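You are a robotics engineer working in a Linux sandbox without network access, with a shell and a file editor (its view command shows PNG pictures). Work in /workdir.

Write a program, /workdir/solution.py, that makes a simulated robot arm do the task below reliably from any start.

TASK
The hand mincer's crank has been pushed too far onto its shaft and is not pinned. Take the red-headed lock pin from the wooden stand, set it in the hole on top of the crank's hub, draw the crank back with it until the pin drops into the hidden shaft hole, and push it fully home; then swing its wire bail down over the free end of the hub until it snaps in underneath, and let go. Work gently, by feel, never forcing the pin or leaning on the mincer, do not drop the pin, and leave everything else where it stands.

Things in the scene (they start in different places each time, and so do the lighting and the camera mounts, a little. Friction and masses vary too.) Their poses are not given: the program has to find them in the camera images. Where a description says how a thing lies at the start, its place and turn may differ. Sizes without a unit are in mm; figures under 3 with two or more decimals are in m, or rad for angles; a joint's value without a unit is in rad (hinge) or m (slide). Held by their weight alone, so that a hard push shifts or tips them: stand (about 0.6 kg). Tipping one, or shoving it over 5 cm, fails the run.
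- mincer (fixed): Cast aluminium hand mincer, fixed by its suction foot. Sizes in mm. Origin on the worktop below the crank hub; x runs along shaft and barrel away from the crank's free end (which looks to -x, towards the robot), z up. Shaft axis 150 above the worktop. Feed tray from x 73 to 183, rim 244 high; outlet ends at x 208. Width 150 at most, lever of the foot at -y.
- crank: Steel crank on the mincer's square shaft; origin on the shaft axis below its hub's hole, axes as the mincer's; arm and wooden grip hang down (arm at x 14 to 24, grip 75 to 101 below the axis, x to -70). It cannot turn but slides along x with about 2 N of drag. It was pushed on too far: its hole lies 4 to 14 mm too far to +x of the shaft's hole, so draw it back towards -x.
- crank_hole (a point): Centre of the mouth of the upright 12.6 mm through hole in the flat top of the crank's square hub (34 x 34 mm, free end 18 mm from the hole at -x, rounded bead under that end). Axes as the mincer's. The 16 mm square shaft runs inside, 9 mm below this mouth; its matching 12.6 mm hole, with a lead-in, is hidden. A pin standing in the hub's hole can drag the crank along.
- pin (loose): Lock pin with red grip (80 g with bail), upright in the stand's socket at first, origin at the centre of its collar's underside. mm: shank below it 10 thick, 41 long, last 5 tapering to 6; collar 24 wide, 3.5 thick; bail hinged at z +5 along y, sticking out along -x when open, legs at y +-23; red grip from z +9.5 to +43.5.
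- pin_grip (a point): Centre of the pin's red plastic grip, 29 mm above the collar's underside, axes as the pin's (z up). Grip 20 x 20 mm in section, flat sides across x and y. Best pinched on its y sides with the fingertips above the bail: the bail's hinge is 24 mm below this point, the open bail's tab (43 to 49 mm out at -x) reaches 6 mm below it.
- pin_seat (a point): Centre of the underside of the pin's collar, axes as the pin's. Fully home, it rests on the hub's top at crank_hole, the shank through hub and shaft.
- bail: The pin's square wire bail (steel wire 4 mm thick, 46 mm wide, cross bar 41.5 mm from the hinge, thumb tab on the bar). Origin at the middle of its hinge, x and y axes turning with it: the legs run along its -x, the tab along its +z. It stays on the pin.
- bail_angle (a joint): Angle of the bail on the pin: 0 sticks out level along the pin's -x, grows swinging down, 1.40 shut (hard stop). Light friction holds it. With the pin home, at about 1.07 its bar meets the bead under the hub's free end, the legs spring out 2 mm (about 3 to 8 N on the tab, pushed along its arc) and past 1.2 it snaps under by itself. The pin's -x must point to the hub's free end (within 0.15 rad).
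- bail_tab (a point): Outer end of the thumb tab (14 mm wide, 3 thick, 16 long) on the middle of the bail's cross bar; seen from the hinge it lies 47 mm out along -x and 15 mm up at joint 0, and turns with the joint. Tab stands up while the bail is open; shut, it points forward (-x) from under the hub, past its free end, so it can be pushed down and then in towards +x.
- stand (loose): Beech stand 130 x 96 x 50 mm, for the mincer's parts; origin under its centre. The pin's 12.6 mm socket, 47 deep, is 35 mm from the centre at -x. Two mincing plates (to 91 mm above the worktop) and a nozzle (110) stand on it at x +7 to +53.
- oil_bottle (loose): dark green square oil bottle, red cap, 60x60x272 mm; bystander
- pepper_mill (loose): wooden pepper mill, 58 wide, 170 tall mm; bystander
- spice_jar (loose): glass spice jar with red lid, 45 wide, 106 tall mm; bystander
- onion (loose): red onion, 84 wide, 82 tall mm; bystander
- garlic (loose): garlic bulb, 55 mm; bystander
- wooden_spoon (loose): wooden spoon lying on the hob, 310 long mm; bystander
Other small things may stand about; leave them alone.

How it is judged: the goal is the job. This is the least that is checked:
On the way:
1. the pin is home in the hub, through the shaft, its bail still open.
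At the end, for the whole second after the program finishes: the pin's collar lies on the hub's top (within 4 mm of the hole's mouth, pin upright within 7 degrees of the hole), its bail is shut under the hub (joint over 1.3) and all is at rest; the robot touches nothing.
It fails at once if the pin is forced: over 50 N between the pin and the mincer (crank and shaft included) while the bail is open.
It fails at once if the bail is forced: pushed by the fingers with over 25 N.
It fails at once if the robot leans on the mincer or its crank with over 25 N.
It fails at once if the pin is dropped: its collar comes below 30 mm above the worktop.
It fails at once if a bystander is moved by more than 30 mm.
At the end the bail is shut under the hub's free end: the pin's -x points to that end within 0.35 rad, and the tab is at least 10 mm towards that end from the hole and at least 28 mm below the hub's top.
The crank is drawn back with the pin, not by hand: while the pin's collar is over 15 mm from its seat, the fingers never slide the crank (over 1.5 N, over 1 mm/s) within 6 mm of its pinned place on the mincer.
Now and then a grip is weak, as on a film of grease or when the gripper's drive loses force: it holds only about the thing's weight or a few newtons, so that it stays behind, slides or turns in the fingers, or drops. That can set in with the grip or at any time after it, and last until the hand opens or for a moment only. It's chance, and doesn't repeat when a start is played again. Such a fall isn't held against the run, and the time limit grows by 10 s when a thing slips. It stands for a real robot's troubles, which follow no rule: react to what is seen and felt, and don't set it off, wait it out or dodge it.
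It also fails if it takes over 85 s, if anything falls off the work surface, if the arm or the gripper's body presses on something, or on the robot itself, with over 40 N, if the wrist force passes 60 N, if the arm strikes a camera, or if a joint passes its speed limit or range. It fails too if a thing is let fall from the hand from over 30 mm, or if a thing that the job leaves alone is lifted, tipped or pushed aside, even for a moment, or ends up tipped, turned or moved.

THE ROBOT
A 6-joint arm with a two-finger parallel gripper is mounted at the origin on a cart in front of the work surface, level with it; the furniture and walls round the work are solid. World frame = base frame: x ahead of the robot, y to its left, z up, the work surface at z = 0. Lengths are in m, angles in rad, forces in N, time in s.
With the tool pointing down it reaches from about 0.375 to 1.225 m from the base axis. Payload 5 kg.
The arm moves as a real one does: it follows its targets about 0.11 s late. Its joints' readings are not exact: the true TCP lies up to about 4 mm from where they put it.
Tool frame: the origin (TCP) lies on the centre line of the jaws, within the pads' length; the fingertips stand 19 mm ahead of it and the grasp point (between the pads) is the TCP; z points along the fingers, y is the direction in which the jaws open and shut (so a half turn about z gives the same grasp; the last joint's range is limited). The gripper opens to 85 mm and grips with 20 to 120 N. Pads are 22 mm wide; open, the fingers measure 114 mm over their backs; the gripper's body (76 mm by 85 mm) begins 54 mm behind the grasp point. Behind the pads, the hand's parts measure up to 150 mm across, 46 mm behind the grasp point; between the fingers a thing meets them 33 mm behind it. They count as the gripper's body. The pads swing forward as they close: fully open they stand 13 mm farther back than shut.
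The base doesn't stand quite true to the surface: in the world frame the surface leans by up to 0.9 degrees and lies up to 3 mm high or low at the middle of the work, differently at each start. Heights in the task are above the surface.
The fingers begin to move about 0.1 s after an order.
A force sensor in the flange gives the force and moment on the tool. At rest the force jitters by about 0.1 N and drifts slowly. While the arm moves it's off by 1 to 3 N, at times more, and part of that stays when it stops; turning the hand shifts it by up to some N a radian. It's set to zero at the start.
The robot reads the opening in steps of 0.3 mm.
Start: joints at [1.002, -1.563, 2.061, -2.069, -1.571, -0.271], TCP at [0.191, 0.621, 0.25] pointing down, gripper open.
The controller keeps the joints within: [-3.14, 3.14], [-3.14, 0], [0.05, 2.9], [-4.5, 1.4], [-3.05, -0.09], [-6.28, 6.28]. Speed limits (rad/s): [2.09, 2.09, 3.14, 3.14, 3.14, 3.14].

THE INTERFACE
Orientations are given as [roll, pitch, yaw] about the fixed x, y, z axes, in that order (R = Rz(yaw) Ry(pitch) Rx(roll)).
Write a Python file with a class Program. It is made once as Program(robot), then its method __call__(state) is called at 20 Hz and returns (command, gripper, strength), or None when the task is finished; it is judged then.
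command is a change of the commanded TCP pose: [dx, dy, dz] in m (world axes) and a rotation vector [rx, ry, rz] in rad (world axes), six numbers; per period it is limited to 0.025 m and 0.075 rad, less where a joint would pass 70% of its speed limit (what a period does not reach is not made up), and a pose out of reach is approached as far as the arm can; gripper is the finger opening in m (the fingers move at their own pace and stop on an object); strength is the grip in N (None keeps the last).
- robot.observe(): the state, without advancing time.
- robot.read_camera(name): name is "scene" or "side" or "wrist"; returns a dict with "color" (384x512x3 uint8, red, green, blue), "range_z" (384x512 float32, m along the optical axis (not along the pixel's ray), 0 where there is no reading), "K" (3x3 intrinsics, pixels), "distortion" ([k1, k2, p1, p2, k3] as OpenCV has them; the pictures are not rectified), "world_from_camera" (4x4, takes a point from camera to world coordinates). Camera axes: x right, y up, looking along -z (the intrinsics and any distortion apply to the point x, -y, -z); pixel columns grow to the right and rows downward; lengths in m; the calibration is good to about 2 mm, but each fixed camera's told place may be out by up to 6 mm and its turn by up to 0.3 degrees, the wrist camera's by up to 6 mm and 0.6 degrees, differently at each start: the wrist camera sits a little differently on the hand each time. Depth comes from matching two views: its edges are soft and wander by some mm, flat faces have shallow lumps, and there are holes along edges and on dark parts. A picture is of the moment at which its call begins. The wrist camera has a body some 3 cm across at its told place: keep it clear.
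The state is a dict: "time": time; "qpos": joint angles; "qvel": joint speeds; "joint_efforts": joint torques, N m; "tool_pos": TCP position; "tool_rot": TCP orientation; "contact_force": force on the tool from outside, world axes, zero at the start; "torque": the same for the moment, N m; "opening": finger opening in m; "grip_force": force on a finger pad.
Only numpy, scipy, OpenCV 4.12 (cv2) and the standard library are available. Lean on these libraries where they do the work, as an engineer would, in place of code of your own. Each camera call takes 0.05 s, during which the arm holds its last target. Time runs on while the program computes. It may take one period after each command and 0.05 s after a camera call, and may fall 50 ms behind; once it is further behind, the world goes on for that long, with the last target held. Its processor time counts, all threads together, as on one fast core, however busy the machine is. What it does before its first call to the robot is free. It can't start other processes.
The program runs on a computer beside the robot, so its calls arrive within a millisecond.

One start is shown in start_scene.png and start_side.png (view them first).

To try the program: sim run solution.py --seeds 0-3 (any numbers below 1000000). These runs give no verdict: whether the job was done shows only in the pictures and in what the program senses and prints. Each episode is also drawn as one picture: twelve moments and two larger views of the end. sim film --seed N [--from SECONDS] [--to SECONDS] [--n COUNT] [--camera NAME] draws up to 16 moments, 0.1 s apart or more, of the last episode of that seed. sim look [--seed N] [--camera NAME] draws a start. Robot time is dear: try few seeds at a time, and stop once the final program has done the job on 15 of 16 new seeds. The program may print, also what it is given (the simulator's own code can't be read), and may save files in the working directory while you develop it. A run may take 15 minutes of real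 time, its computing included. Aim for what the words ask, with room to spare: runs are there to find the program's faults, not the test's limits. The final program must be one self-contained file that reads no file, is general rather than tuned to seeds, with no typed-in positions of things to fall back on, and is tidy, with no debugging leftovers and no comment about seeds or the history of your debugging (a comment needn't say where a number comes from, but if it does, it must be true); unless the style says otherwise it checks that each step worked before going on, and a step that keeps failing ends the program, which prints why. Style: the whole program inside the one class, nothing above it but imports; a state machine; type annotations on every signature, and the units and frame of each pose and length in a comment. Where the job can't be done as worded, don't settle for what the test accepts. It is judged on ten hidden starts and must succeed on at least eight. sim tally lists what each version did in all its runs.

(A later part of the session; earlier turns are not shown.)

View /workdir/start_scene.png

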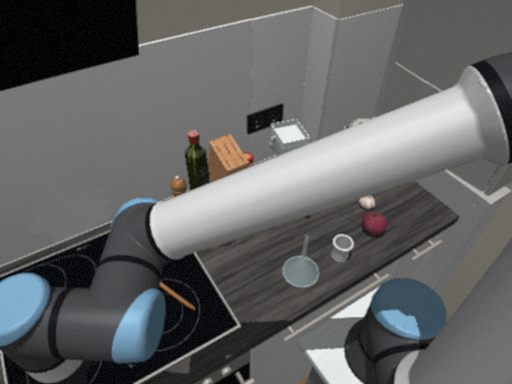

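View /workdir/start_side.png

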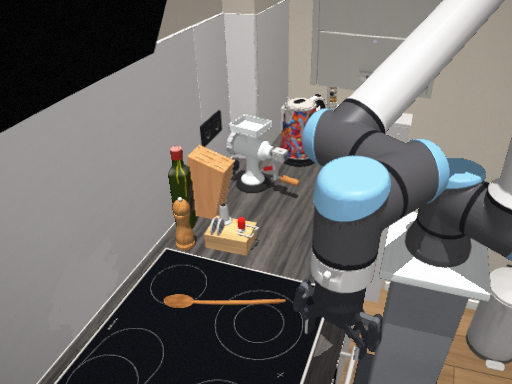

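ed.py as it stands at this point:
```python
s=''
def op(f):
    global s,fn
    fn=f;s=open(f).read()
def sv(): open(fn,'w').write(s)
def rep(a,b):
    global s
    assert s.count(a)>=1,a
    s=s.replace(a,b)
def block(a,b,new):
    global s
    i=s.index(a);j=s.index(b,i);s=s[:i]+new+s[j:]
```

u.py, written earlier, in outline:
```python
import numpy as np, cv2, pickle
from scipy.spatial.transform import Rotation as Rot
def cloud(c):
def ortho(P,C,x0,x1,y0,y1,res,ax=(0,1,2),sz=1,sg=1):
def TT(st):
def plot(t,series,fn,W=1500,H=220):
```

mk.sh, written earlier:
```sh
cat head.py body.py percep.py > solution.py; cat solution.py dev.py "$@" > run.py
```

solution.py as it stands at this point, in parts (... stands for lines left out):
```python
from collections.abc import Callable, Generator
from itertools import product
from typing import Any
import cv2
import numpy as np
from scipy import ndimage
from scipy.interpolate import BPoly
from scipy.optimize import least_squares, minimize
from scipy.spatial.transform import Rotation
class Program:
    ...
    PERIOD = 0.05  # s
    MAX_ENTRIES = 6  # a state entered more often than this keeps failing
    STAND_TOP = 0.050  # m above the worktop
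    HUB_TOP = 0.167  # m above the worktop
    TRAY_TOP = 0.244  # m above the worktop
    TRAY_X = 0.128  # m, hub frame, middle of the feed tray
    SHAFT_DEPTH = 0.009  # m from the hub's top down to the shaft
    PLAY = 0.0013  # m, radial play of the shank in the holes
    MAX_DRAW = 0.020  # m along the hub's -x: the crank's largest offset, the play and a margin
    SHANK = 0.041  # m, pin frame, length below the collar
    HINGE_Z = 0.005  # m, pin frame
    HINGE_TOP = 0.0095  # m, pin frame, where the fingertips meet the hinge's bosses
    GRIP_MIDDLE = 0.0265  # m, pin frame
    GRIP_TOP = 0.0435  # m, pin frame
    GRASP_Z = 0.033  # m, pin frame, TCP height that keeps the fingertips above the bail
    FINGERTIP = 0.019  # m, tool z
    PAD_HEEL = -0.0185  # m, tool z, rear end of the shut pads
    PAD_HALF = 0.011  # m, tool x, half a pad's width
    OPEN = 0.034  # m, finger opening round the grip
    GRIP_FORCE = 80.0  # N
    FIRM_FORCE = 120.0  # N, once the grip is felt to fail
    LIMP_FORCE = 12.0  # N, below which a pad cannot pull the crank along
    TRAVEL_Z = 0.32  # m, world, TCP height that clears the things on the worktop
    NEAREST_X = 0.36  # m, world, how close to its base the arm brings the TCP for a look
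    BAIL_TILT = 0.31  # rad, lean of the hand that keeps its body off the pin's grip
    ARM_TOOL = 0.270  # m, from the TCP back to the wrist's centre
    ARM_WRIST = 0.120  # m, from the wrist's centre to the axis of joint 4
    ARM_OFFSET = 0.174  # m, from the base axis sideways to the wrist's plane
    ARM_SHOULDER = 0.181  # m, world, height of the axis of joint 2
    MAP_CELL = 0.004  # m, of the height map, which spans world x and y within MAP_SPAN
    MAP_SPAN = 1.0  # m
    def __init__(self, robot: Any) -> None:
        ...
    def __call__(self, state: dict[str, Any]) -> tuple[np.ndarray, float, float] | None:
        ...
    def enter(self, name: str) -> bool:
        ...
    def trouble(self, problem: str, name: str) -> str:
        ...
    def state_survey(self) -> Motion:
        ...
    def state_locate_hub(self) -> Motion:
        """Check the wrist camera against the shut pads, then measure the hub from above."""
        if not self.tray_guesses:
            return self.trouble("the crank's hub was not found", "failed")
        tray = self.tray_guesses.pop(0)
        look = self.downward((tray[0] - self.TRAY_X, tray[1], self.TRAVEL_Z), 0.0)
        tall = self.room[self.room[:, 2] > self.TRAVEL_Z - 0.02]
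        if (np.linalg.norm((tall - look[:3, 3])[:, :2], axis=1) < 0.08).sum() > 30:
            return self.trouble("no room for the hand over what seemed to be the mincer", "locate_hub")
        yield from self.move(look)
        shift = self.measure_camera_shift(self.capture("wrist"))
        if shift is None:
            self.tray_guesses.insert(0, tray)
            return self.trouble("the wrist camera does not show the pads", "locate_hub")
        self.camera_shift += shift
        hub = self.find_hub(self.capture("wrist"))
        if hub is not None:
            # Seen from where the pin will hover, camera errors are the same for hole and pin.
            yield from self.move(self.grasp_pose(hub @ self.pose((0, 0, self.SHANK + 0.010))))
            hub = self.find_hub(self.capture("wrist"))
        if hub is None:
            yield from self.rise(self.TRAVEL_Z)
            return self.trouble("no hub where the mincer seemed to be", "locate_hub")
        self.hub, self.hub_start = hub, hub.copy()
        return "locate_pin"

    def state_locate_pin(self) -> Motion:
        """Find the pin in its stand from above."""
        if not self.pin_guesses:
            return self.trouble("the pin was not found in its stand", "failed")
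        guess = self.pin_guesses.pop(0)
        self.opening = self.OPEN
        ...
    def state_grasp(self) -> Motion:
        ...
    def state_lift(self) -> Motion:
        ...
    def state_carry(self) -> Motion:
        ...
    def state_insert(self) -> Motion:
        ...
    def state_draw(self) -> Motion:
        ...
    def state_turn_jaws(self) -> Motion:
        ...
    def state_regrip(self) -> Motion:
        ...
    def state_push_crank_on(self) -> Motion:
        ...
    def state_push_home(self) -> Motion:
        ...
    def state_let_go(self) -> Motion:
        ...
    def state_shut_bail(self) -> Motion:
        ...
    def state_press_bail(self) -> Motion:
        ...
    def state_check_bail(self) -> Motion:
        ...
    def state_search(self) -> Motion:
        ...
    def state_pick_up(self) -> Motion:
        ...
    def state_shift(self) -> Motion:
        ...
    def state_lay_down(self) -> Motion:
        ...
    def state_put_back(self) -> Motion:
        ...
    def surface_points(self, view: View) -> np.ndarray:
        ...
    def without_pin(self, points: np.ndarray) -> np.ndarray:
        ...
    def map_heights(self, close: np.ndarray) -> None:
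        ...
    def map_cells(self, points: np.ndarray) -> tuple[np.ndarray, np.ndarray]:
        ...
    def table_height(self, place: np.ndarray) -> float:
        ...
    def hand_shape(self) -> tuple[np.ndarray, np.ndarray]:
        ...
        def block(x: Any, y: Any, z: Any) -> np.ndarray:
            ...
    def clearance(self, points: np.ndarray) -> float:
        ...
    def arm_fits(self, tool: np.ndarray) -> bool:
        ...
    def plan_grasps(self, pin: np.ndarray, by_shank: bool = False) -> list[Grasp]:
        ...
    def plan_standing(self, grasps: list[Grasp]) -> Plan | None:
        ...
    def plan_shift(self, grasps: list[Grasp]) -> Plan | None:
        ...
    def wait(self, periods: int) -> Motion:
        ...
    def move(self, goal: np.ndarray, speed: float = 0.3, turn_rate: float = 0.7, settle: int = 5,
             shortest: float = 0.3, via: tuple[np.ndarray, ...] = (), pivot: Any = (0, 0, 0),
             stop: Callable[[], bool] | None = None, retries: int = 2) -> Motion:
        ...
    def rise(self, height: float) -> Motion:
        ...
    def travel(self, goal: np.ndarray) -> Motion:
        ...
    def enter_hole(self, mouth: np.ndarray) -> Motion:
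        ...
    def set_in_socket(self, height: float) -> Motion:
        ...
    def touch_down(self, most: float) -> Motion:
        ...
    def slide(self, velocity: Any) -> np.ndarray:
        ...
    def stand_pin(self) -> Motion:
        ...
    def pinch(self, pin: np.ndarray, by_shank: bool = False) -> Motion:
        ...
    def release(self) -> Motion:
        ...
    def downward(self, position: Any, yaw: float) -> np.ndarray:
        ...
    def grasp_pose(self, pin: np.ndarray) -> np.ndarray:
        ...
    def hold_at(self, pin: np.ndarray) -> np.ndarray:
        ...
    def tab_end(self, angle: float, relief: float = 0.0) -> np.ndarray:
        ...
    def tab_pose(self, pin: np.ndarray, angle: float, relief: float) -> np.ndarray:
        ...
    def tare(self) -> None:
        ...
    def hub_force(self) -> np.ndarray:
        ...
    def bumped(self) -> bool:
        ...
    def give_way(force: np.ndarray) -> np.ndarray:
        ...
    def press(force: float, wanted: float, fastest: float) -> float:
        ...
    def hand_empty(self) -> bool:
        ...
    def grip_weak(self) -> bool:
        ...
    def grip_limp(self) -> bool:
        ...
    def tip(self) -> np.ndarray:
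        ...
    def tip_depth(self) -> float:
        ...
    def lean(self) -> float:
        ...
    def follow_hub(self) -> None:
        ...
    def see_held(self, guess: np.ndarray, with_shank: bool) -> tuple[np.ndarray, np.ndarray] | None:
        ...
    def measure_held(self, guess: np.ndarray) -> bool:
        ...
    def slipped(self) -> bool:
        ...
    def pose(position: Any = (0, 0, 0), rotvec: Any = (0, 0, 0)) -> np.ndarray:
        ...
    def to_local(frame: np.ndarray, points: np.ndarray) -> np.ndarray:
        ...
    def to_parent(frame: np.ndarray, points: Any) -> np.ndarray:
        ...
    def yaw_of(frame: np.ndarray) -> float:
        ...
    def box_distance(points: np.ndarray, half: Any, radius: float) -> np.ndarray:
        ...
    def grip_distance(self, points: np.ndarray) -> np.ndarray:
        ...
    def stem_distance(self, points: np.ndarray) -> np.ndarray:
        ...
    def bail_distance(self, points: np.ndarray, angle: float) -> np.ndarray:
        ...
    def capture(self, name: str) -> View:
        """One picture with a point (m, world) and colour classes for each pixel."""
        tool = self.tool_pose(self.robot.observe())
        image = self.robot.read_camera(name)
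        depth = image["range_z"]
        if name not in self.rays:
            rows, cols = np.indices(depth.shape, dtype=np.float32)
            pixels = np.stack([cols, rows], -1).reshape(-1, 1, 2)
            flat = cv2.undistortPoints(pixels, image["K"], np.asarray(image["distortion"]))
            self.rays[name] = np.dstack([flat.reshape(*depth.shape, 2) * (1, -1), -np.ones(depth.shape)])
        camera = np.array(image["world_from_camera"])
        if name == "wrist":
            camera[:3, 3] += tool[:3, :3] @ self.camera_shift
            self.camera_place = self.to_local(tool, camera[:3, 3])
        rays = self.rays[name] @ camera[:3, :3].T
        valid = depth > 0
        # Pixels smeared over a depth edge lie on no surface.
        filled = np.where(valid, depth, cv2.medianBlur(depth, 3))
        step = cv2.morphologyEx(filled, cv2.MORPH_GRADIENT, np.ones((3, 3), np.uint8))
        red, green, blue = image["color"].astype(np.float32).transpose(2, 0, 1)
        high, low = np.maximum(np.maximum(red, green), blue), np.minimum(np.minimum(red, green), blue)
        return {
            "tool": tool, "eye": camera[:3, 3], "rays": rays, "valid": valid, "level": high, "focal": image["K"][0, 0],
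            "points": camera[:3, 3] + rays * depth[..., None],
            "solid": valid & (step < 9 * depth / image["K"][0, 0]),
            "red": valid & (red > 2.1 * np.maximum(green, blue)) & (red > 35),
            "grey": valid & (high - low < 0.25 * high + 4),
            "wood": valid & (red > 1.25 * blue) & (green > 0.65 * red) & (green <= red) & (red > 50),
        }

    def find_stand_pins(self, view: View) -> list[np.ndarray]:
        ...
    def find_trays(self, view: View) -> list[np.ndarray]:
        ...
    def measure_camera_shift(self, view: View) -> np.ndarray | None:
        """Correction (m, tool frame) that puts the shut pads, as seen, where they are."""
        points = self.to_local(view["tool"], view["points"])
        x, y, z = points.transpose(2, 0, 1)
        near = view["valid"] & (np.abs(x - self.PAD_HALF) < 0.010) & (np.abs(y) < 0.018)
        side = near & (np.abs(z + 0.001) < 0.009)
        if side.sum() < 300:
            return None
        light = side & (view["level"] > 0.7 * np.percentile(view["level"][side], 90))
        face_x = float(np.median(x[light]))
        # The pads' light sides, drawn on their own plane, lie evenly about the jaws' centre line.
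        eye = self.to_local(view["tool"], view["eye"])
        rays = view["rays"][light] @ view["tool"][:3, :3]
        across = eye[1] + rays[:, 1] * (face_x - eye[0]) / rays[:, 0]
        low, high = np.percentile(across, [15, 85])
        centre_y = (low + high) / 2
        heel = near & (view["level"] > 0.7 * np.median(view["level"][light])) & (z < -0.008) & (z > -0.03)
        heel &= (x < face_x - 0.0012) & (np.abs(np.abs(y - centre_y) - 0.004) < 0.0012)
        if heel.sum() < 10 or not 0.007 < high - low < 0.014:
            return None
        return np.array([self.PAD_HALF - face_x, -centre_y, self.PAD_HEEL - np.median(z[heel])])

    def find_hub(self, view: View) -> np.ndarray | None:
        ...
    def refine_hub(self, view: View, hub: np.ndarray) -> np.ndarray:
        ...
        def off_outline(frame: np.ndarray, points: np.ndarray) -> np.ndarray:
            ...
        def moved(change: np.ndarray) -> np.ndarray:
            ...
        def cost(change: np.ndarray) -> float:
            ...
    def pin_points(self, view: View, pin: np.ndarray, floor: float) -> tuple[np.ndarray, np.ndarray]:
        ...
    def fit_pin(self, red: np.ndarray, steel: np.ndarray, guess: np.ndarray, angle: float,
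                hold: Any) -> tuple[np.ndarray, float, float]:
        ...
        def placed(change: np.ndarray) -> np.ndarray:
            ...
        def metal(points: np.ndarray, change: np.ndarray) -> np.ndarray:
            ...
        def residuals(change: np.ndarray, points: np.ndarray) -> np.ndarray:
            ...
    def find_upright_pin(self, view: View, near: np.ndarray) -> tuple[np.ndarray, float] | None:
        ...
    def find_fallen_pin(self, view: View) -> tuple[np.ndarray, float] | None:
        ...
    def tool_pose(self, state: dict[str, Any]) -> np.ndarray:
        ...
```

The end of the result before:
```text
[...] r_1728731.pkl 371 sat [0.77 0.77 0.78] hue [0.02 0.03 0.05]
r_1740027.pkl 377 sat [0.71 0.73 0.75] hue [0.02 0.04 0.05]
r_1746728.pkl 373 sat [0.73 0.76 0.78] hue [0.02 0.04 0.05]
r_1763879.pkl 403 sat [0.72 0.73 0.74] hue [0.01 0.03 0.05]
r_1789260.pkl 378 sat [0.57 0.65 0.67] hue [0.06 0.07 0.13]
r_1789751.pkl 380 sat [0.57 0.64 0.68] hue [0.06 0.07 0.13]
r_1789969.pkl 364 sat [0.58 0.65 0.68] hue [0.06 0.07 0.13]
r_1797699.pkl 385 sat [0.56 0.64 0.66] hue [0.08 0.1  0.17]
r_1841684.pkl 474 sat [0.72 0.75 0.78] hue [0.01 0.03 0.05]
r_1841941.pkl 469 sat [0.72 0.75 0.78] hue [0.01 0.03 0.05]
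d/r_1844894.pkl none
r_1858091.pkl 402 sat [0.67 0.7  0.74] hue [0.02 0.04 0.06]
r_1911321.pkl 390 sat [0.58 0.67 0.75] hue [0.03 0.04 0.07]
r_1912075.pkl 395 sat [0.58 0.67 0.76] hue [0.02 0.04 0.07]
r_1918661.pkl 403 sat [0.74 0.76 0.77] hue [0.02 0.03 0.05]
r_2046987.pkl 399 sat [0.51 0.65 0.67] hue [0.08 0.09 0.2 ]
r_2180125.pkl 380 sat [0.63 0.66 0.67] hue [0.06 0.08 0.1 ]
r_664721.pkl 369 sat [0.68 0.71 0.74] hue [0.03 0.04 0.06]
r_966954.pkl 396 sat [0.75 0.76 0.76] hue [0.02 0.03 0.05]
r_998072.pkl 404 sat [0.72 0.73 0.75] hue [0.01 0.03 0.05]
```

```bash
cd /workdir && cp solution.py sol_v1.py && python3 - <<'E'
import ed
from ed import op,rep,block,sv
import subprocess
print(subprocess.run("grep -n '\"red\": valid\|heel &=\|def state_locate_pin' head.py body.py percep.py",shell=True,capture_output=True,text=True).stdout)
op('percep.py')
rep('''            "red": valid & (red > 2.1 * np.maximum(green, blue)) & (red > 35),
''','''            "red": valid & (red > 1.5 * np.maximum(green, blue)) & (red > 35) & (hue > -0.08) & (hue < 0.35),
''')
rep('''np.minimum(np.minimum(red, green), blue)
''','''np.minimum(np.minimum(red, green), blue)
        hue = (green - blue) / (high - low + 1)  # 0 red, 1 yellow, -1 purple; glare pales a colour but keeps this
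''')
rep('''(x < face_x - 0.0012) & (np.abs(np.abs(y - centre_y) - 0.004) < 0.0012)''','''(x < face_x - 0.0006) & (np.abs(np.abs(y - centre_y) - 0.004) < 0.002)''')
sv()
E
sh mk.sh
cat > t24.py <<'E'
from u import *
import glob,warnings
warnings.simplefilter('ignore')
class R:
    def observe(s):return s.st
    def read_camera(s,n):return s.c[n]
def mk(f):
    d={};exec(open(f).read(),d);return d['Program']
A,B=mk('sol_v1.py'),mk('solution.py')
def V(p,pic):
    p.robot.st,p.robot.c,p.camera_shift=pic[:3]
    return p.capture(list(pic[1])[0])
ims=[]
for fn in sorted(glob.glob('d/s_*'))+sorted(glob.glob('d/r_*')):
    log,pics=pickle.load(open(fn,'rb'));a,b=A(R()),B(R());out=[]
    for k in pics:
        if len(k)<7: continue
        if k[3]=='survey':
            va,vb=V(a,k),V(b,k);ga,gb=a.find_stand_pins(va),b.find_stand_pins(vb)
            n=lambda v,g:int((v['red']&(np.linalg.norm(v['points']-g[0],axis=-1)<.03)).sum()) if g else 0
            w=int((vb['wood']&(abs(vb['points'][...,2]-.05)<.015)&(np.linalg.norm((vb['points']-gb[0])[...,:2],axis=-1)<.05)).sum()) if gb else 0
            out.append('%s n%d/%d d%.0f px%d/%d wood%d trays%d'%(list(k[1])[0],len(ga),len(gb),np.linalg.norm(ga[0]-gb[0])*1e3 if ga and gb else -1,n(va,ga),n(vb,gb),w,len(b.find_trays(vb))));g=gb[0] if gb else None
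            if len(ims)<2: im=k[1]['side']['color'][...,::-1].copy();im[vb['red']]=(0,255,0);im[va['red']&vb['red']]=(255,0,255);ims.append(im)
        if k[3] in('locate_pin','grasp','let_go') and len(out)<5:
            va,vb=V(a,k),V(b,k);near=g if k[3]!='let_go' else k[4][:3,3]+(0,0,.04)
            ra,rb=a.find_upright_pin(va,near),b.find_upright_pin(vb,near)
            out.append('%s %s'%(k[3][:5],'%.1f,%.3f'%(np.linalg.norm((ra[0]-rb[0])[:3,3])*1e3,a.yaw_of(ra[0])-a.yaw_of(rb[0])) if ra and rb else (ra is not None,rb is not None)))
            if len(ims)<6 and (k[3]=='let_go' or 's_124' in fn): im=k[1]['wrist']['color'][...,::-1].copy();im[vb['red']]=(0,255,0);im[va['red']&vb['red']]=(255,0,255);ims.append(im)
        if k[3] in ('search','lay_down'):
            va,vb=V(a,k),V(b,k);ra,rb=a.find_fallen_pin(va),b.find_fallen_pin(vb)
            out.append('F %s'%('%.1f'%(np.linalg.norm((ra[0]-rb[0])[:3,3])*1e3) if ra and rb else (int(ra is not None),int(rb is not None)),))
    print(fn[2:],' | '.join(out))
cv2.imwrite('o.png',grid([ims[:3],ims[3:6]]))
E
python3 t24.py
```

```text
body.py:165:    def state_locate_pin(self) -> Motion:
percep.py:84:            "red": valid & (red > 2.1 * np.maximum(green, blue)) & (red > 35),
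percep.py:144:        heel &= (x < face_x - 0.0012) & (np.abs(np.abs(y - centre_y) - 0.004) < 0.0012)

s_1246997.pkl side n1/1 d1 px57/62 wood416 trays2 | locat (False, True)
s_1455256.pkl side n1/1 d2 px58/66 wood398 trays2 | locat 0.0,0.000
s_1465316.pkl side n1/1 d1 px70/77 wood455 trays3 | locat 0.0,0.000
r_1059513.pkl side n1/1 d1 px55/58 wood443 trays2 | locat 0.0,0.000 | grasp 0.0,0.000 | grasp 0.1,-0.001 | let_g 0.0,0.000
r_1088755.pkl side n1/1 d3 px68/73 wood419 trays2 | locat 0.0,0.000 | grasp 0.0,0.000 | grasp 0.7,0.012 | F (0, 0) | F (0, 0) | F (0, 0) | F 0.6 | F 0.1
r_1129561.pkl side n1/1 d2 px67/72 wood478 trays2 | locat 0.0,0.000 | grasp 0.0,0.000 | grasp 0.1,0.007 | let_g 0.0,0.000
r_1231942.pkl side n1/1 d0 px60/62 wood478 trays2 | locat 0.0,0.000 | grasp 0.0,0.000 | grasp 0.1,-0.036 | F (0, 0) | F (0, 0) | F (0, 0) | F 0.0
r_1266886.pkl side n1/1 d2 px61/66 wood397 trays2 | locat 0.0,0.000 | grasp 0.0,0.000 | grasp 0.1,-0.000 | F 0.3 | F 0.1
r_1309590.pkl side n1/1 d0 px67/69 wood401 trays2 | locat 0.0,0.000 | grasp 0.0,0.000 | grasp 0.1,-0.001 | grasp 0.0,0.000 | F 0.0 | F (0, 0) | F (0, 0) | F 0.0
r_1309763.pkl side n1/1 d0 px67/69 wood401 trays2 | locat 0.0,0.000 | grasp 0.0,0.000 | grasp 0.2,0.004 | F 0.2 | F (0, 0)
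r_1357916.pkl side n1/1 d1 px74/84 wood462 trays2 | locat 0.0,0.000 | grasp 0.0,0.000 | grasp 0.2,0.003 | let_g 0.0,0.000
r_1396224.pkl side n1/1 d0 px53/56 wood371 trays2 | locat 0.0,0.000 | grasp 0.1,-0.000 | grasp 0.2,0.578 | let_g 0.2,-0.005
r_1489998.pkl side n1/1 d1 px62/66 wood488 trays2 | locat 0.0,0.000 | grasp 0.0,0.000 | grasp 0.3,-0.003 | grasp 0.0,0.000
r_1542493.pkl side n1/1 d2 px59/65 wood389 trays2 | locat 0.0,-0.000 | grasp 0.0,0.000 | grasp 0.1,0.002 | let_g 0.0,0.000
r_1576759.pkl side n1/1 d0 px64/65 wood388 trays2 | locat 0.0,-0.000 | grasp 0.0,0.000 | grasp 0.2,-0.004 | F 0.1 | F 0.0
r_1621522.pkl side n1/1 d3 px68/80 wood436 trays2 | locat 0.0,0.000 | grasp 0.0,0.000 | grasp 0.5,0.012 | grasp 0.0,0.000
r_1665398.pkl side n1/1 d2 px71/76 wood438 trays2 | locat 0.0,0.000 | grasp 0.0,0.000 | grasp 0.1,-0.001 | F 0.2
r_1678002.pkl side n1/1 d0 px59/63 wood454 trays2 | locat 0.0,0.000 | grasp 0.0,0.000 | grasp 1.0,-0.016 | let_g 0.1,0.003
r_1720897.pkl side n1/1 d1 px71/82 wood458 trays2 | locat 0.0,0.000 | grasp 0.0,0.000 | grasp 0.2,0.000 | F 0.1 | F 0.1
r_1720941.pkl side n1/1 d1 px71/82 wood458 trays2 | locat 0.0,0.000 | grasp 0.0,0.000 | grasp 0.1,-0.002 | F 0.0 | F 0.0
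r_1721093.pkl side n1/1 d1 px71/82 wood458 trays2 | locat 0.0,0.000 | grasp 0.0,0.000 | grasp 0.0,-0.004 | F 0.0 | F 0.0
r_1728731.pkl side n1/1 d1 px57/64 wood381 trays2 | locat 0.0,0.000 | grasp 0.0,0.000 | grasp 0.1,-0.002 | let_g 0.0,0.000
r_1740027.pkl side n1/1 d0 px69/70 wood399 trays2 | locat 0.0,0.000 | grasp 0.0,0.000 | grasp 0.0,0.006 | F 0.0 | F 0.0 | F 0.0 | F 0.5 | F (0, 0) | F (0, 0)
r_1746728.pkl side n1/1 d1 px62/67 wood411 trays4 | locat 0.0,0.000 | grasp 0.0,0.000 | grasp 0.0,0.003 | let_g 0.0,0.000
r_1763879.pkl side n1/1 d2 px60/68 wood416 trays4 | locat 0.0,0.000 | grasp 0.0,0.000 | grasp 0.2,-0.001 | let_g 0.0,0.000
r_1789260.pkl side n1/1 d2 px72/84 wood401 trays3 | locat 0.0,0.000 | grasp 0.0,0.000 | grasp 0.1,-0.007 | F 0.0 | F 0.5
r_1789751.pkl side n1/1 d2 px72/84 wood401 trays3 | locat 0.0,0.000 | grasp 0.0,0.000 | grasp 0.1,0.003
r_1789969.pkl side n1/1 d2 px72/84 wood401 trays3 | locat 0.0,0.000 | grasp 0.0,0.000 | grasp 0.1,-0.001 | F 0.0 | F 0.1
r_1797699.pkl side n1/1 d2 px62/67 wood417 trays2 | locat 0.0,0.000 | grasp 0.0,0.000 | grasp 0.4,-0.012 | let_g 0.0,0.000
r_1841684.pkl side n1/1 d2 px54/60 wood311 trays2 | locat 0.0,0.000 | grasp 0.0,0.000 | grasp 1.5,-0.039 | F (0, 0) | F (0, 0) | F (0, 0)
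r_1841941.pkl side n1/1 d2 px54/60 wood311 trays2 | locat 0.0,0.000 | grasp 0.0,0.000 | grasp 0.8,-0.016 | grasp 0.0,0.000
r_1844894.pkl side n1/1 d2 px54/60 wood311 trays2 | locat 0.0,0.000 | grasp 0.0,0.000 | grasp 0.0,0.000 | grasp 0.1,0.007
r_1858091.pkl side n1/1 d3 px50/60 wood415 trays2 | locat 0.0,0.000 | grasp 0.0,0.000 | grasp 0.2,-0.003 | F 0.1 | F 0.0 | F 0.1 | F 0.0 | F (0, 0) | F (0, 0) | F (0, 0) | F (0, 0)
r_1911321.pkl side n1/1 d0 px69/72 wood384 trays2 | locat 0.0,-0.000 | grasp 0.0,0.000 | grasp 0.0,0.002 | grasp 0.0,0.000 | F 0.0 | F 0.0
r_1912075.pkl side n1/1 d0 px69/72 wood384 trays2 | locat 0.0,-0.000 | grasp 0.0,0.000 | grasp 0.1,-0.003 | grasp 0.0,0.000 | F 0.2 | F 0.0 | F 0.0
r_1918661.pkl side n1/1 d2 px64/71 wood370 trays3 | locat 0.0,0.000 | grasp 0.0,0.000 | grasp 0.1,0.001 | F 0.1 | F 0.0
r_2046987.pkl side n1/1 d1 px61/66 wood435 trays3 | locat 0.1,-0.002 | grasp 0.1,0.004 | grasp 0.9,-0.020 | let_g 0.9,0.022
r_2180125.pkl side n1/1 d5 px52/63 wood360 trays3 | locat 0.0,0.000 | grasp 0.0,0.000 | grasp 0.1,-0.001 | let_g 0.0,0.000
r_664721.pkl side n1/1 d3 px62/70 wood457 trays2 | locat 0.0,0.000 | grasp 0.0,0.000 | grasp 0.2,-0.004 | F 0.0 | F (0, 0)
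r_966954.pkl side n1/1 d3 px71/79 wood435 trays2 | locat 0.0,0.000 | grasp 0.0,0.000 | grasp 0.7,-0.011 | F 0.1 | F 0.0
r_998072.pkl side n1/1 d0 px60/61 wood391 trays3 | locat 0.0,0.000 | grasp 0.0,0.000 | grasp 0.4,-0.006 | let_g 0.0,0.000
<stdin>:4: SyntaxWarning: invalid escape sequence '\|'
```

```bash
cd /workdir && python3 - <<'E'
import ed
from ed import op,rep,block,sv
op('body.py')
block('''        yield from self.move(self.downward((guess[0], guess[1], self.TRAY_TOP + 0.035), 0.0))''','''    def state_grasp''','''        for back in (0.0, 0.04):  # m, world -x; shadows and glare change with the hand's place
            yield from self.move(self.downward((guess[0] - back, guess[1], self.TRAY_TOP + 0.035), 0.0))
            view = self.capture("wrist")
            found = self.find_upright_pin(view, guess)
            if found is not None:
                self.pin, self.bail = found
                self.round_stand = self.without_pin(self.surface_points(view))
                return "grasp"
        return self.trouble("no pin where one seemed to be", "locate_pin")

''')
sv()
E
sh mk.sh; grep -n "def state_locate_pin" -A18 solution.py; awk 'length>120' solution.py
```

View /workdir/o.png

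```text
178:    def state_locate_pin(self) -> Motion:
179-        """Find the pin in its stand from above."""
180-        if not self.pin_guesses:
181-            return self.trouble("the pin was not found in its stand", "failed")
182-        guess = self.pin_guesses.pop(0)
183-        self.opening = self.OPEN
184-        for back in (0.0, 0.04):  # m, world -x; shadows and glare change with the hand's place
185-            yield from self.move(self.downward((guess[0] - back, guess[1], self.TRAY_TOP + 0.035), 0.0))
186-            view = self.capture("wrist")
187-            found = self.find_upright_pin(view, guess)
188-            if found is not None:
189-                self.pin, self.bail = found
190-                self.round_stand = self.without_pin(self.surface_points(view))
191-                return "grasp"
192-        return self.trouble("no pin where one seemed to be", "locate_pin")
193-
194-    def state_grasp(self) -> Motion:
195-        """Take a close look at the standing pin and pinch its grip."""
196-        self.opening = self.OPEN
```

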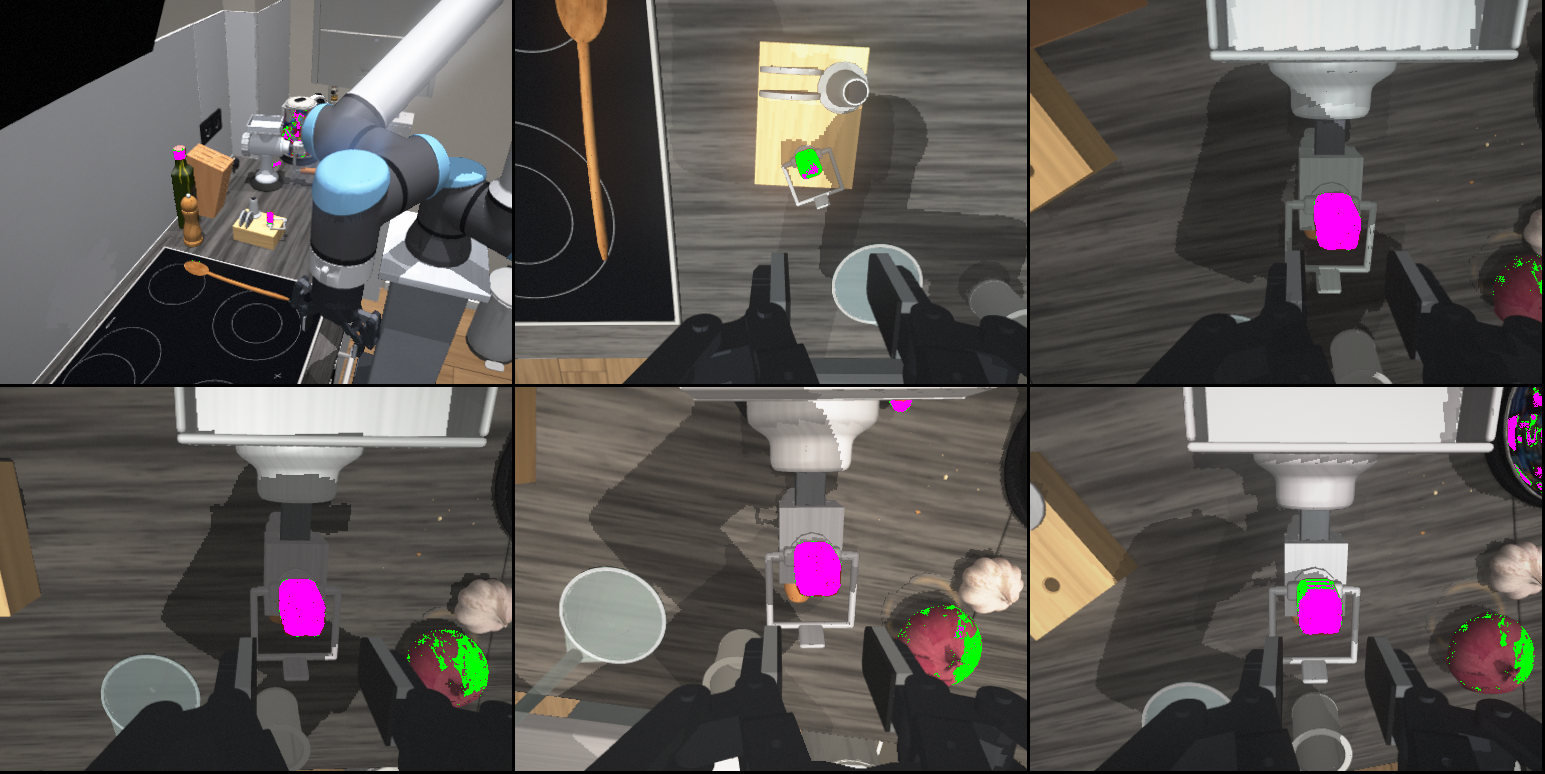

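```bash
cd /workdir && sed -i 's/(hue > -0.08)/(hue > -0.04)/' percep.py && sh mk.sh && md5sum solution.py && sim run solution.py --seeds 102-103 2>&1 | tee final_b0.log && sim run solution.py --seeds 200-207 2>&1 | tee final_b1.log
```

```text
149ead6a3a5c61c7da728315ee555b4f  solution.py
seed 102: ran (35.38 s, 0.38 s of it while the program computed)
  peaks (forces smoothed over 0.04 s; joint_speed as a share of its limit): {'wrist_N': 8.29, 'joint_speed': 0.6}
  printed:
    Done: the pin is home and its bail is shut.
seed 103: ran (34.98 s, 0.33 s of it while the program computed)
  peaks (forces smoothed over 0.04 s; joint_speed as a share of its limit): {'wrist_N': 7.88, 'joint_speed': 0.57}
  printed:
    Done: the pin is home and its bail is shut.
seed 102 drawn, picture: /workdir/pics/film_59_102.png
seed 103 drawn, picture: /workdir/pics/film_59_103.png
2 run
seed 200: ran (35.15 s, 0.35 s of it while the program computed)
  peaks (forces smoothed over 0.04 s; joint_speed as a share of its limit): {'wrist_N': 8.04, 'joint_speed': 0.56}
  printed:
    Done: the pin is home and its bail is shut.
seed 201: ran (38.84 s, 0.54 s of it while the program computed)
  peaks (forces smoothed over 0.04 s; joint_speed as a share of its limit): {'wrist_N': 8.38, 'joint_speed': 0.55}
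  printed:
    9.8 s: the grip was weak when the pin was lifted; next: grasp
    Done: the pin is home and its bail is shut.
seed 202: ran (38.33 s, 0.58 s of it while the program computed)
  peaks (forces smoothed over 0.04 s; joint_speed as a share of its limit): {'wrist_N': 7.82, 'joint_speed': 0.59}
  printed:
    9.7 s: the grip was weak when the pin was lifted; next: grasp
    Done: the pin is home and its bail is shut.
seed 203: ran (36.27 s, 0.37 s of it while the program computed)
  peaks (forces smoothed over 0.04 s; joint_speed as a share of its limit): {'wrist_N': 8.57, 'joint_speed': 0.6}
  printed:
    Done: the pin is home and its bail is shut.
seed 204: ran (34.84 s, 0.19 s of it while the program computed)
  peaks (forces smoothed over 0.04 s; joint_speed as a share of its limit): {'wrist_N': 8.4, 'joint_speed': 0.55}
  printed:
    Done: the pin is home and its bail is shut.
seed 205: ran (36.48 s, 0.23 s of it while the program computed)
  peaks (forces smoothed over 0.04 s; joint_speed as a share of its limit): {'wrist_N': 8.2, 'joint_speed': 0.6}
  printed:
    Done: the pin is home and its bail is shut.
seed 206: ran (35.27 s, 0.47 s of it while the program computed)
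  peaks (forces smoothed over 0.04 s; joint_speed as a share of its limit): {'wrist_N': 7.57, 'joint_speed': 0.53}
  printed:
    Done: the pin is home and its bail is shut.
seed 207: ran (34.33 s, 0.42 s of it while the program computed)
  peaks (forces smoothed over 0.04 s; joint_speed as a share of its limit): {'wrist_N': 7.88, 'joint_speed': 0.63}
  printed:
    Done: the pin is home and its bail is shut.
seed 200 drawn, picture: /workdir/pics/film_67_200.png
seed 201 drawn, picture: /workdir/pics/film_67_201.png
seed 202 drawn, picture: /workdir/pics/film_67_202.png
seed 203 drawn, picture: /workdir/pics/film_67_203.png
seed 204 drawn, picture: /workdir/pics/film_67_204.png
seed 205 drawn, picture: /workdir/pics/film_67_205.png
seed 206 drawn, picture: /workdir/pics/film_67_206.png
seed 207 drawn, picture: /workdir/pics/film_67_207.png
8 run
```

```bash
cd /workdir && sim run solution.py --seeds 208-215 2>&1 | tee final_b2.log
```

```text
seed 208: ran (35.73 s, 0.23 s of it while the program computed)
  peaks (forces smoothed over 0.04 s; joint_speed as a share of its limit): {'wrist_N': 6.75, 'joint_speed': 0.51}
  printed:
    Done: the pin is home and its bail is shut.
seed 209: ran (34.47 s, 0.37 s of it while the program computed)
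  peaks (forces smoothed over 0.04 s; joint_speed as a share of its limit): {'wrist_N': 8.84, 'joint_speed': 0.6}
  printed:
    Done: the pin is home and its bail is shut.
seed 210: ran (34.58 s, 0.28 s of it while the program computed)
  peaks (forces smoothed over 0.04 s; joint_speed as a share of its limit): {'wrist_N': 7.96, 'joint_speed': 0.56}
  printed:
    Done: the pin is home and its bail is shut.
seed 211: ran (35.56 s, 0.26 s of it while the program computed)
  peaks (forces smoothed over 0.04 s; joint_speed as a share of its limit): {'wrist_N': 8.61, 'joint_speed': 0.6}
  printed:
    Done: the pin is home and its bail is shut.
seed 212: ran (44.03 s, 0.23 s of it while the program computed)
  peaks (forces smoothed over 0.04 s; joint_speed as a share of its limit): {'wrist_N': 7.42, 'joint_speed': 0.53}
  printed:
    Done: the pin is home and its bail is shut.
seed 213: ran (34.79 s, 0.19 s of it while the program computed)
  peaks (forces smoothed over 0.04 s; joint_speed as a share of its limit): {'wrist_N': 8.33, 'joint_speed': 0.51}
  printed:
    Done: the pin is home and its bail is shut.
seed 214: ran (35.64 s, 0.44 s of it while the program computed)
  peaks (forces smoothed over 0.04 s; joint_speed as a share of its limit): {'wrist_N': 7.78, 'joint_speed': 0.59}
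  printed:
    Done: the pin is home and its bail is shut.
seed 215: ran (35.69 s, 0.29 s of it while the program computed)
  peaks (forces smoothed over 0.04 s; joint_speed as a share of its limit): {'wrist_N': 7.63, 'joint_speed': 0.49}
  printed:
    Done: the pin is home and its bail is shut.
seed 208 drawn, picture: /workdir/pics/film_75_208.png
seed 209 drawn, picture: /workdir/pics/film_75_209.png
seed 210 drawn, picture: /workdir/pics/film_75_210.png
seed 211 drawn, picture: /workdir/pics/film_75_211.png
seed 212 drawn, picture: /workdir/pics/film_75_212.png
seed 213 drawn, picture: /workdir/pics/film_75_213.png
seed 214 drawn, picture: /workdir/pics/film_75_214.png
seed 215 drawn, picture: /workdir/pics/film_75_215.png
8 run
```

```bash
cd /workdir && python3 - <<'E'
from u import *
W=[];S=[]
for s in range(200,216):
    im=cv2.imread('pics/film_%d_%d.png'%(67 if s<208 else 75,s))
    w=im[675:,:600][90:400,170:480].copy();cv2.putText(w,str(s),(5,20),0,.6,(0,255,255));W.append(w)
    w=cv2.resize(im[675:,600:][110:260,270:420],None,fx=2.4,fy=2.4,interpolation=cv2.INTER_CUBIC);cv2.putText(w,str(s),(5,20),0,.6,(0,255,255));S.append(w)
cv2.imwrite('o.png',grid([W[i:i+4] for i in range(0,16,4)]));cv2.imwrite('o2.png',grid([S[i:i+4] for i in range(0,16,4)]))
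E
sim film --seed 212 --from 12 --to 34 --n 16 --camera wrist; sim tally | tail -15
```

View /workdir/o.png

View /workdir/o2.png

```text
picture: /workdir/pics/part_7_212.png
versions 1-9: 18 runs
version 10, run.py: 3 runs, on seeds 21-23; peak wrist force 77 N, highest fall 134 mm, largest shift of a thing to be left alone 23 mm
version 11, run2.py: 1 runs, on seeds 20; peak wrist force 7 N, highest fall 0 mm, largest shift of a thing to be left alone 0 mm
version 12, run.py: 3 runs, on seeds 21-23; peak wrist force 8 N, highest fall 144 mm, largest shift of a thing to be left alone 1 mm
version 13, run2.py: 1 runs, on seeds 20; peak wrist force 5 N, highest fall 176 mm, largest shift of a thing to be left alone 0 mm
version 14, run.py: 7 runs, on seeds 25-30; peak wrist force 61 N, highest fall 171 mm, largest shift of a thing to be left alone 2 mm
version 15, run2.py: 2 runs, on seeds 20,24; peak wrist force 13 N, highest fall 162 mm, largest shift of a thing to be left alone 0 mm
version 16, run2.py: 4 runs, on seeds 40-43; peak wrist force 9 N, highest fall 0 mm, largest shift of a thing to be left alone 0 mm
version 17, run.py: 3 runs, on seeds 25-26,31; peak wrist force 24 N, highest fall 84 mm, largest shift of a thing to be left alone 161 mm
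version 18, run.py: 4 runs, on seeds 25,31-33; peak wrist force 28 N, highest fall 159 mm, largest shift of a thing to be left alone 12 mm
version 19, solution.py: 8 runs, on seeds 100-107; peak wrist force 9 N, highest fall 0 mm, largest shift of a thing to be left alone 0 mm
version 20, run.py: 3 runs, on seeds 102-104; peak wrist force 2 N, highest fall 0 mm, largest shift of a thing to be left alone 0 mm
version 21, solution.py as it stands: 18 runs, on seeds 102-103,200-215; peak wrist force 9 N, highest fall 0 mm, largest shift of a thing to be left alone 0 mm
```

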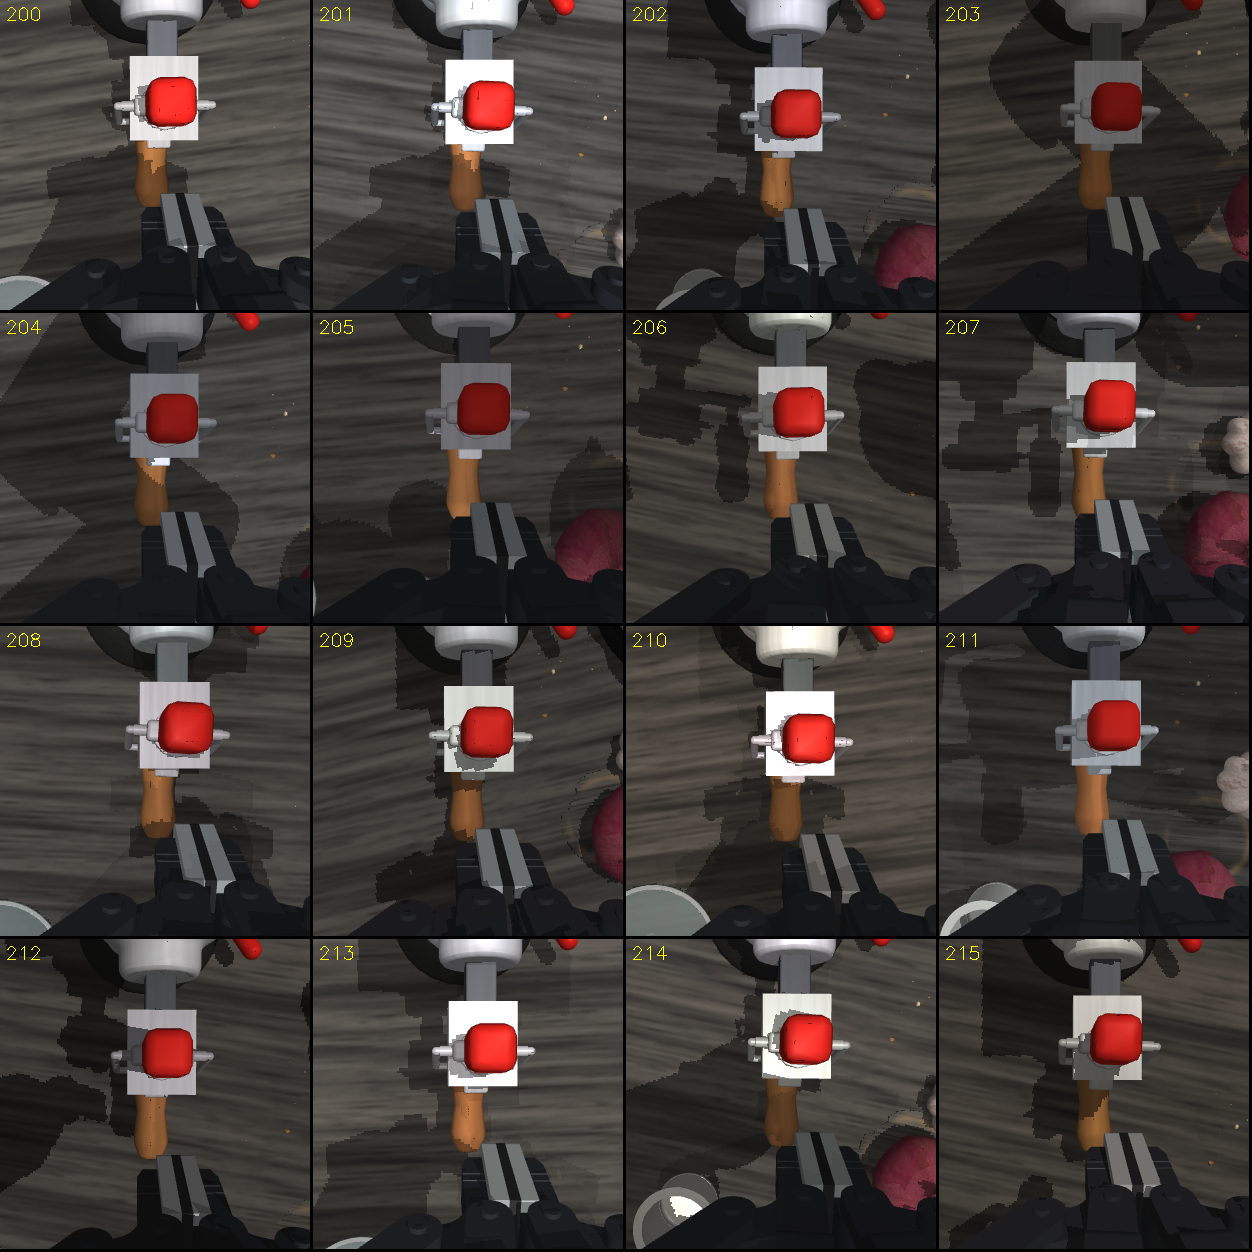

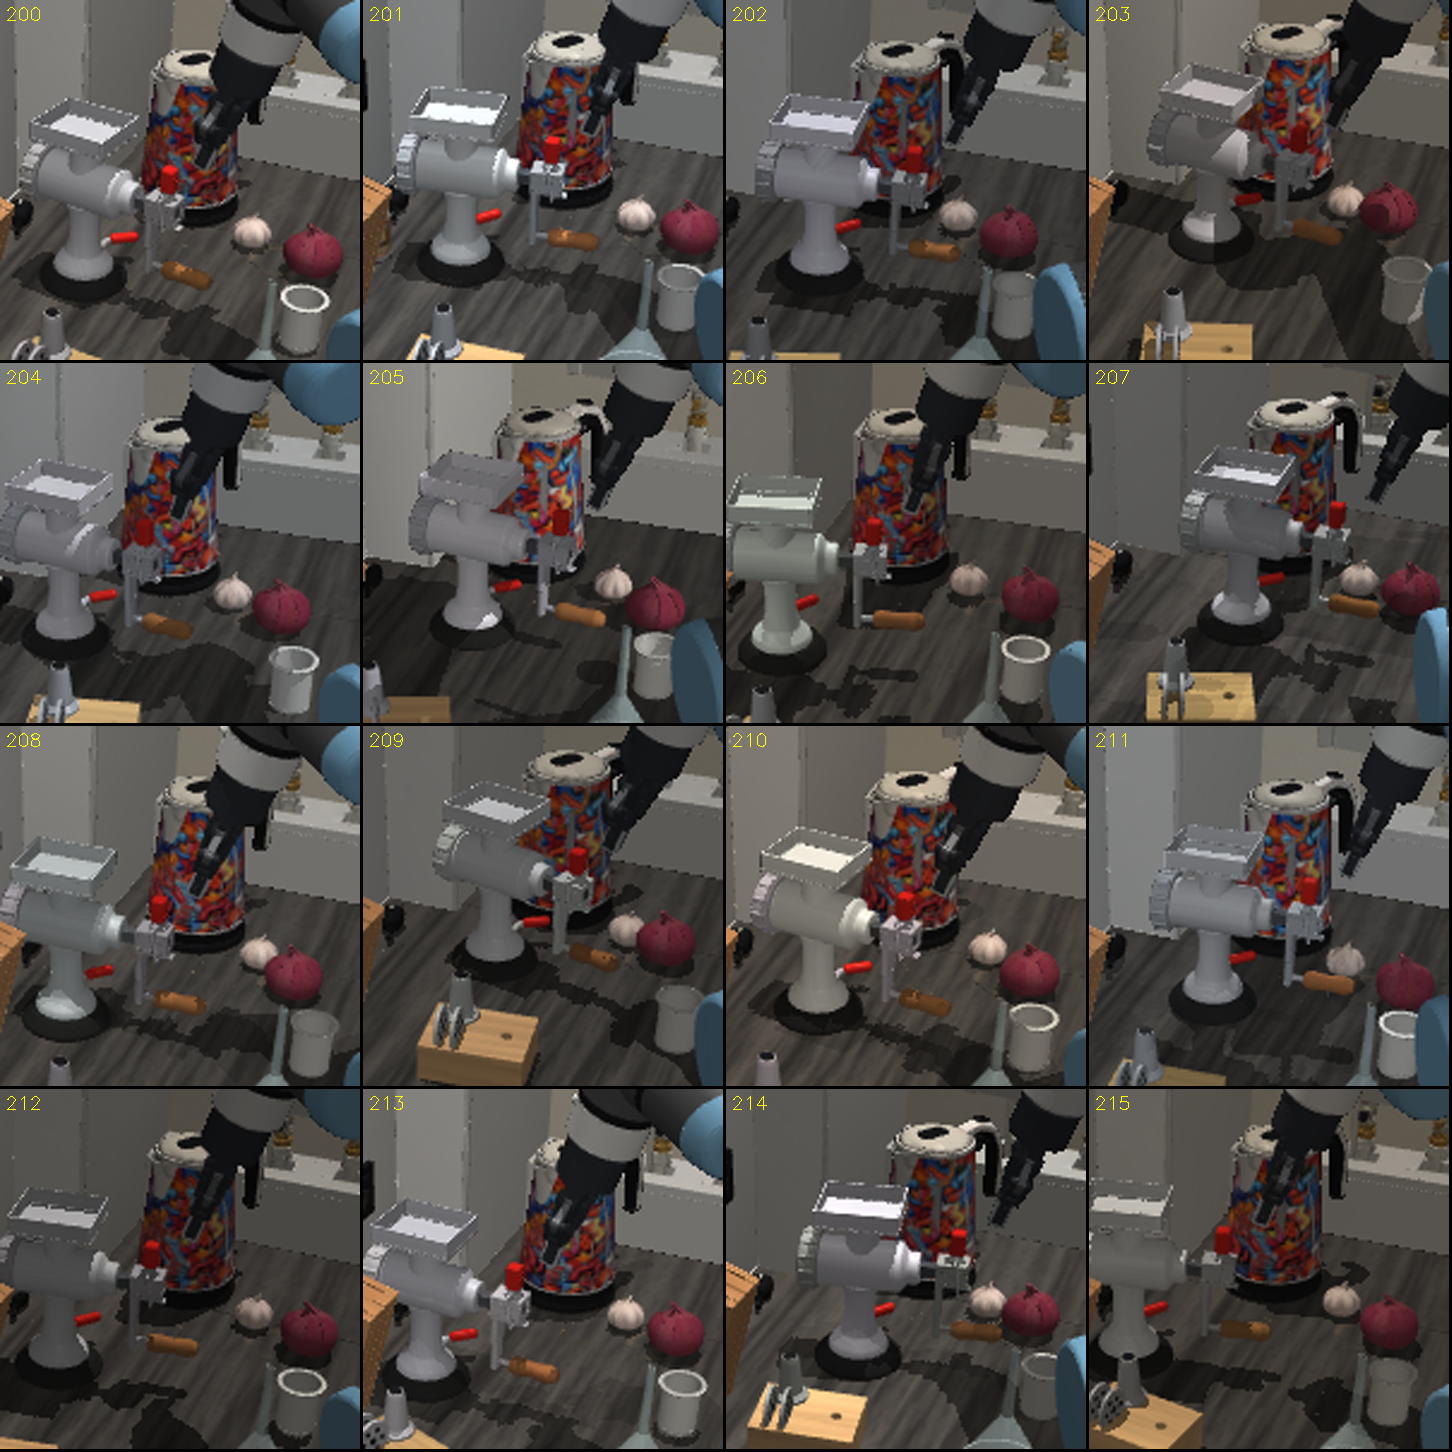

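View /workdir/pics/part_7_212.png

```bash
cd /workdir && sim tally | head -30; md5sum solution.py; grep -n -i "seed\|open(\|pickle\|debug" solution.py; python3 -c "
import ast;t=ast.parse(open('solution.py').read());print([type(n).__name__ for n in t.body])
print([f.name for f in ast.walk(t) if isinstance(f,ast.FunctionDef) and (f.returns is None or any(a.annotation is None and a.arg!='self' for a in f.args.args))])"
```

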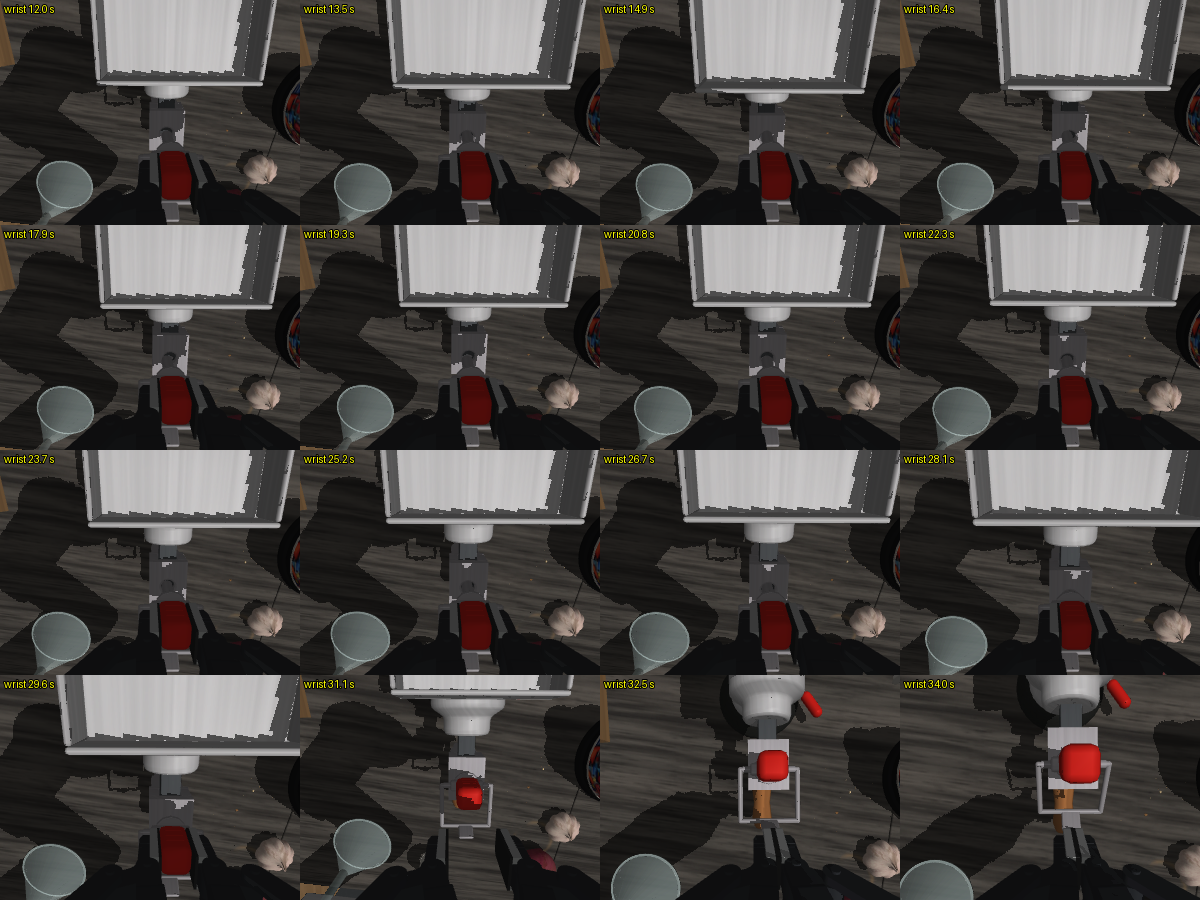

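```text
versions 1-9: 18 runs
version 10, run.py: 3 runs, on seeds 21-23; peak wrist force 77 N, highest fall 134 mm, largest shift of a thing to be left alone 23 mm
version 11, run2.py: 1 runs, on seeds 20; peak wrist force 7 N, highest fall 0 mm, largest shift of a thing to be left alone 0 mm
version 12, run.py: 3 runs, on seeds 21-23; peak wrist force 8 N, highest fall 144 mm, largest shift of a thing to be left alone 1 mm
version 13, run2.py: 1 runs, on seeds 20; peak wrist force 5 N, highest fall 176 mm, largest shift of a thing to be left alone 0 mm
version 14, run.py: 7 runs, on seeds 25-30; peak wrist force 61 N, highest fall 171 mm, largest shift of a thing to be left alone 2 mm
version 15, run2.py: 2 runs, on seeds 20,24; peak wrist force 13 N, highest fall 162 mm, largest shift of a thing to be left alone 0 mm
version 16, run2.py: 4 runs, on seeds 40-43; peak wrist force 9 N, highest fall 0 mm, largest shift of a thing to be left alone 0 mm
version 17, run.py: 3 runs, on seeds 25-26,31; peak wrist force 24 N, highest fall 84 mm, largest shift of a thing to be left alone 161 mm
version 18, run.py: 4 runs, on seeds 25,31-33; peak wrist force 28 N, highest fall 159 mm, largest shift of a thing to be left alone 12 mm
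version 19, solution.py: 8 runs, on seeds 100-107; peak wrist force 9 N, highest fall 0 mm, largest shift of a thing to be left alone 0 mm
version 20, run.py: 3 runs, on seeds 102-104; peak wrist force 2 N, highest fall 0 mm, largest shift of a thing to be left alone 0 mm
version 21, solution.py as it stands: 18 runs, on seeds 102-103,200-215; peak wrist force 9 N, highest fall 0 mm, largest shift of a thing to be left alone 0 mm
149ead6a3a5c61c7da728315ee555b4f  solution.py
['ImportFrom', 'ImportFrom', 'ImportFrom', 'Import', 'Import', 'ImportFrom', 'ImportFrom', 'ImportFrom', 'ImportFrom', 'ClassDef']
[]
```

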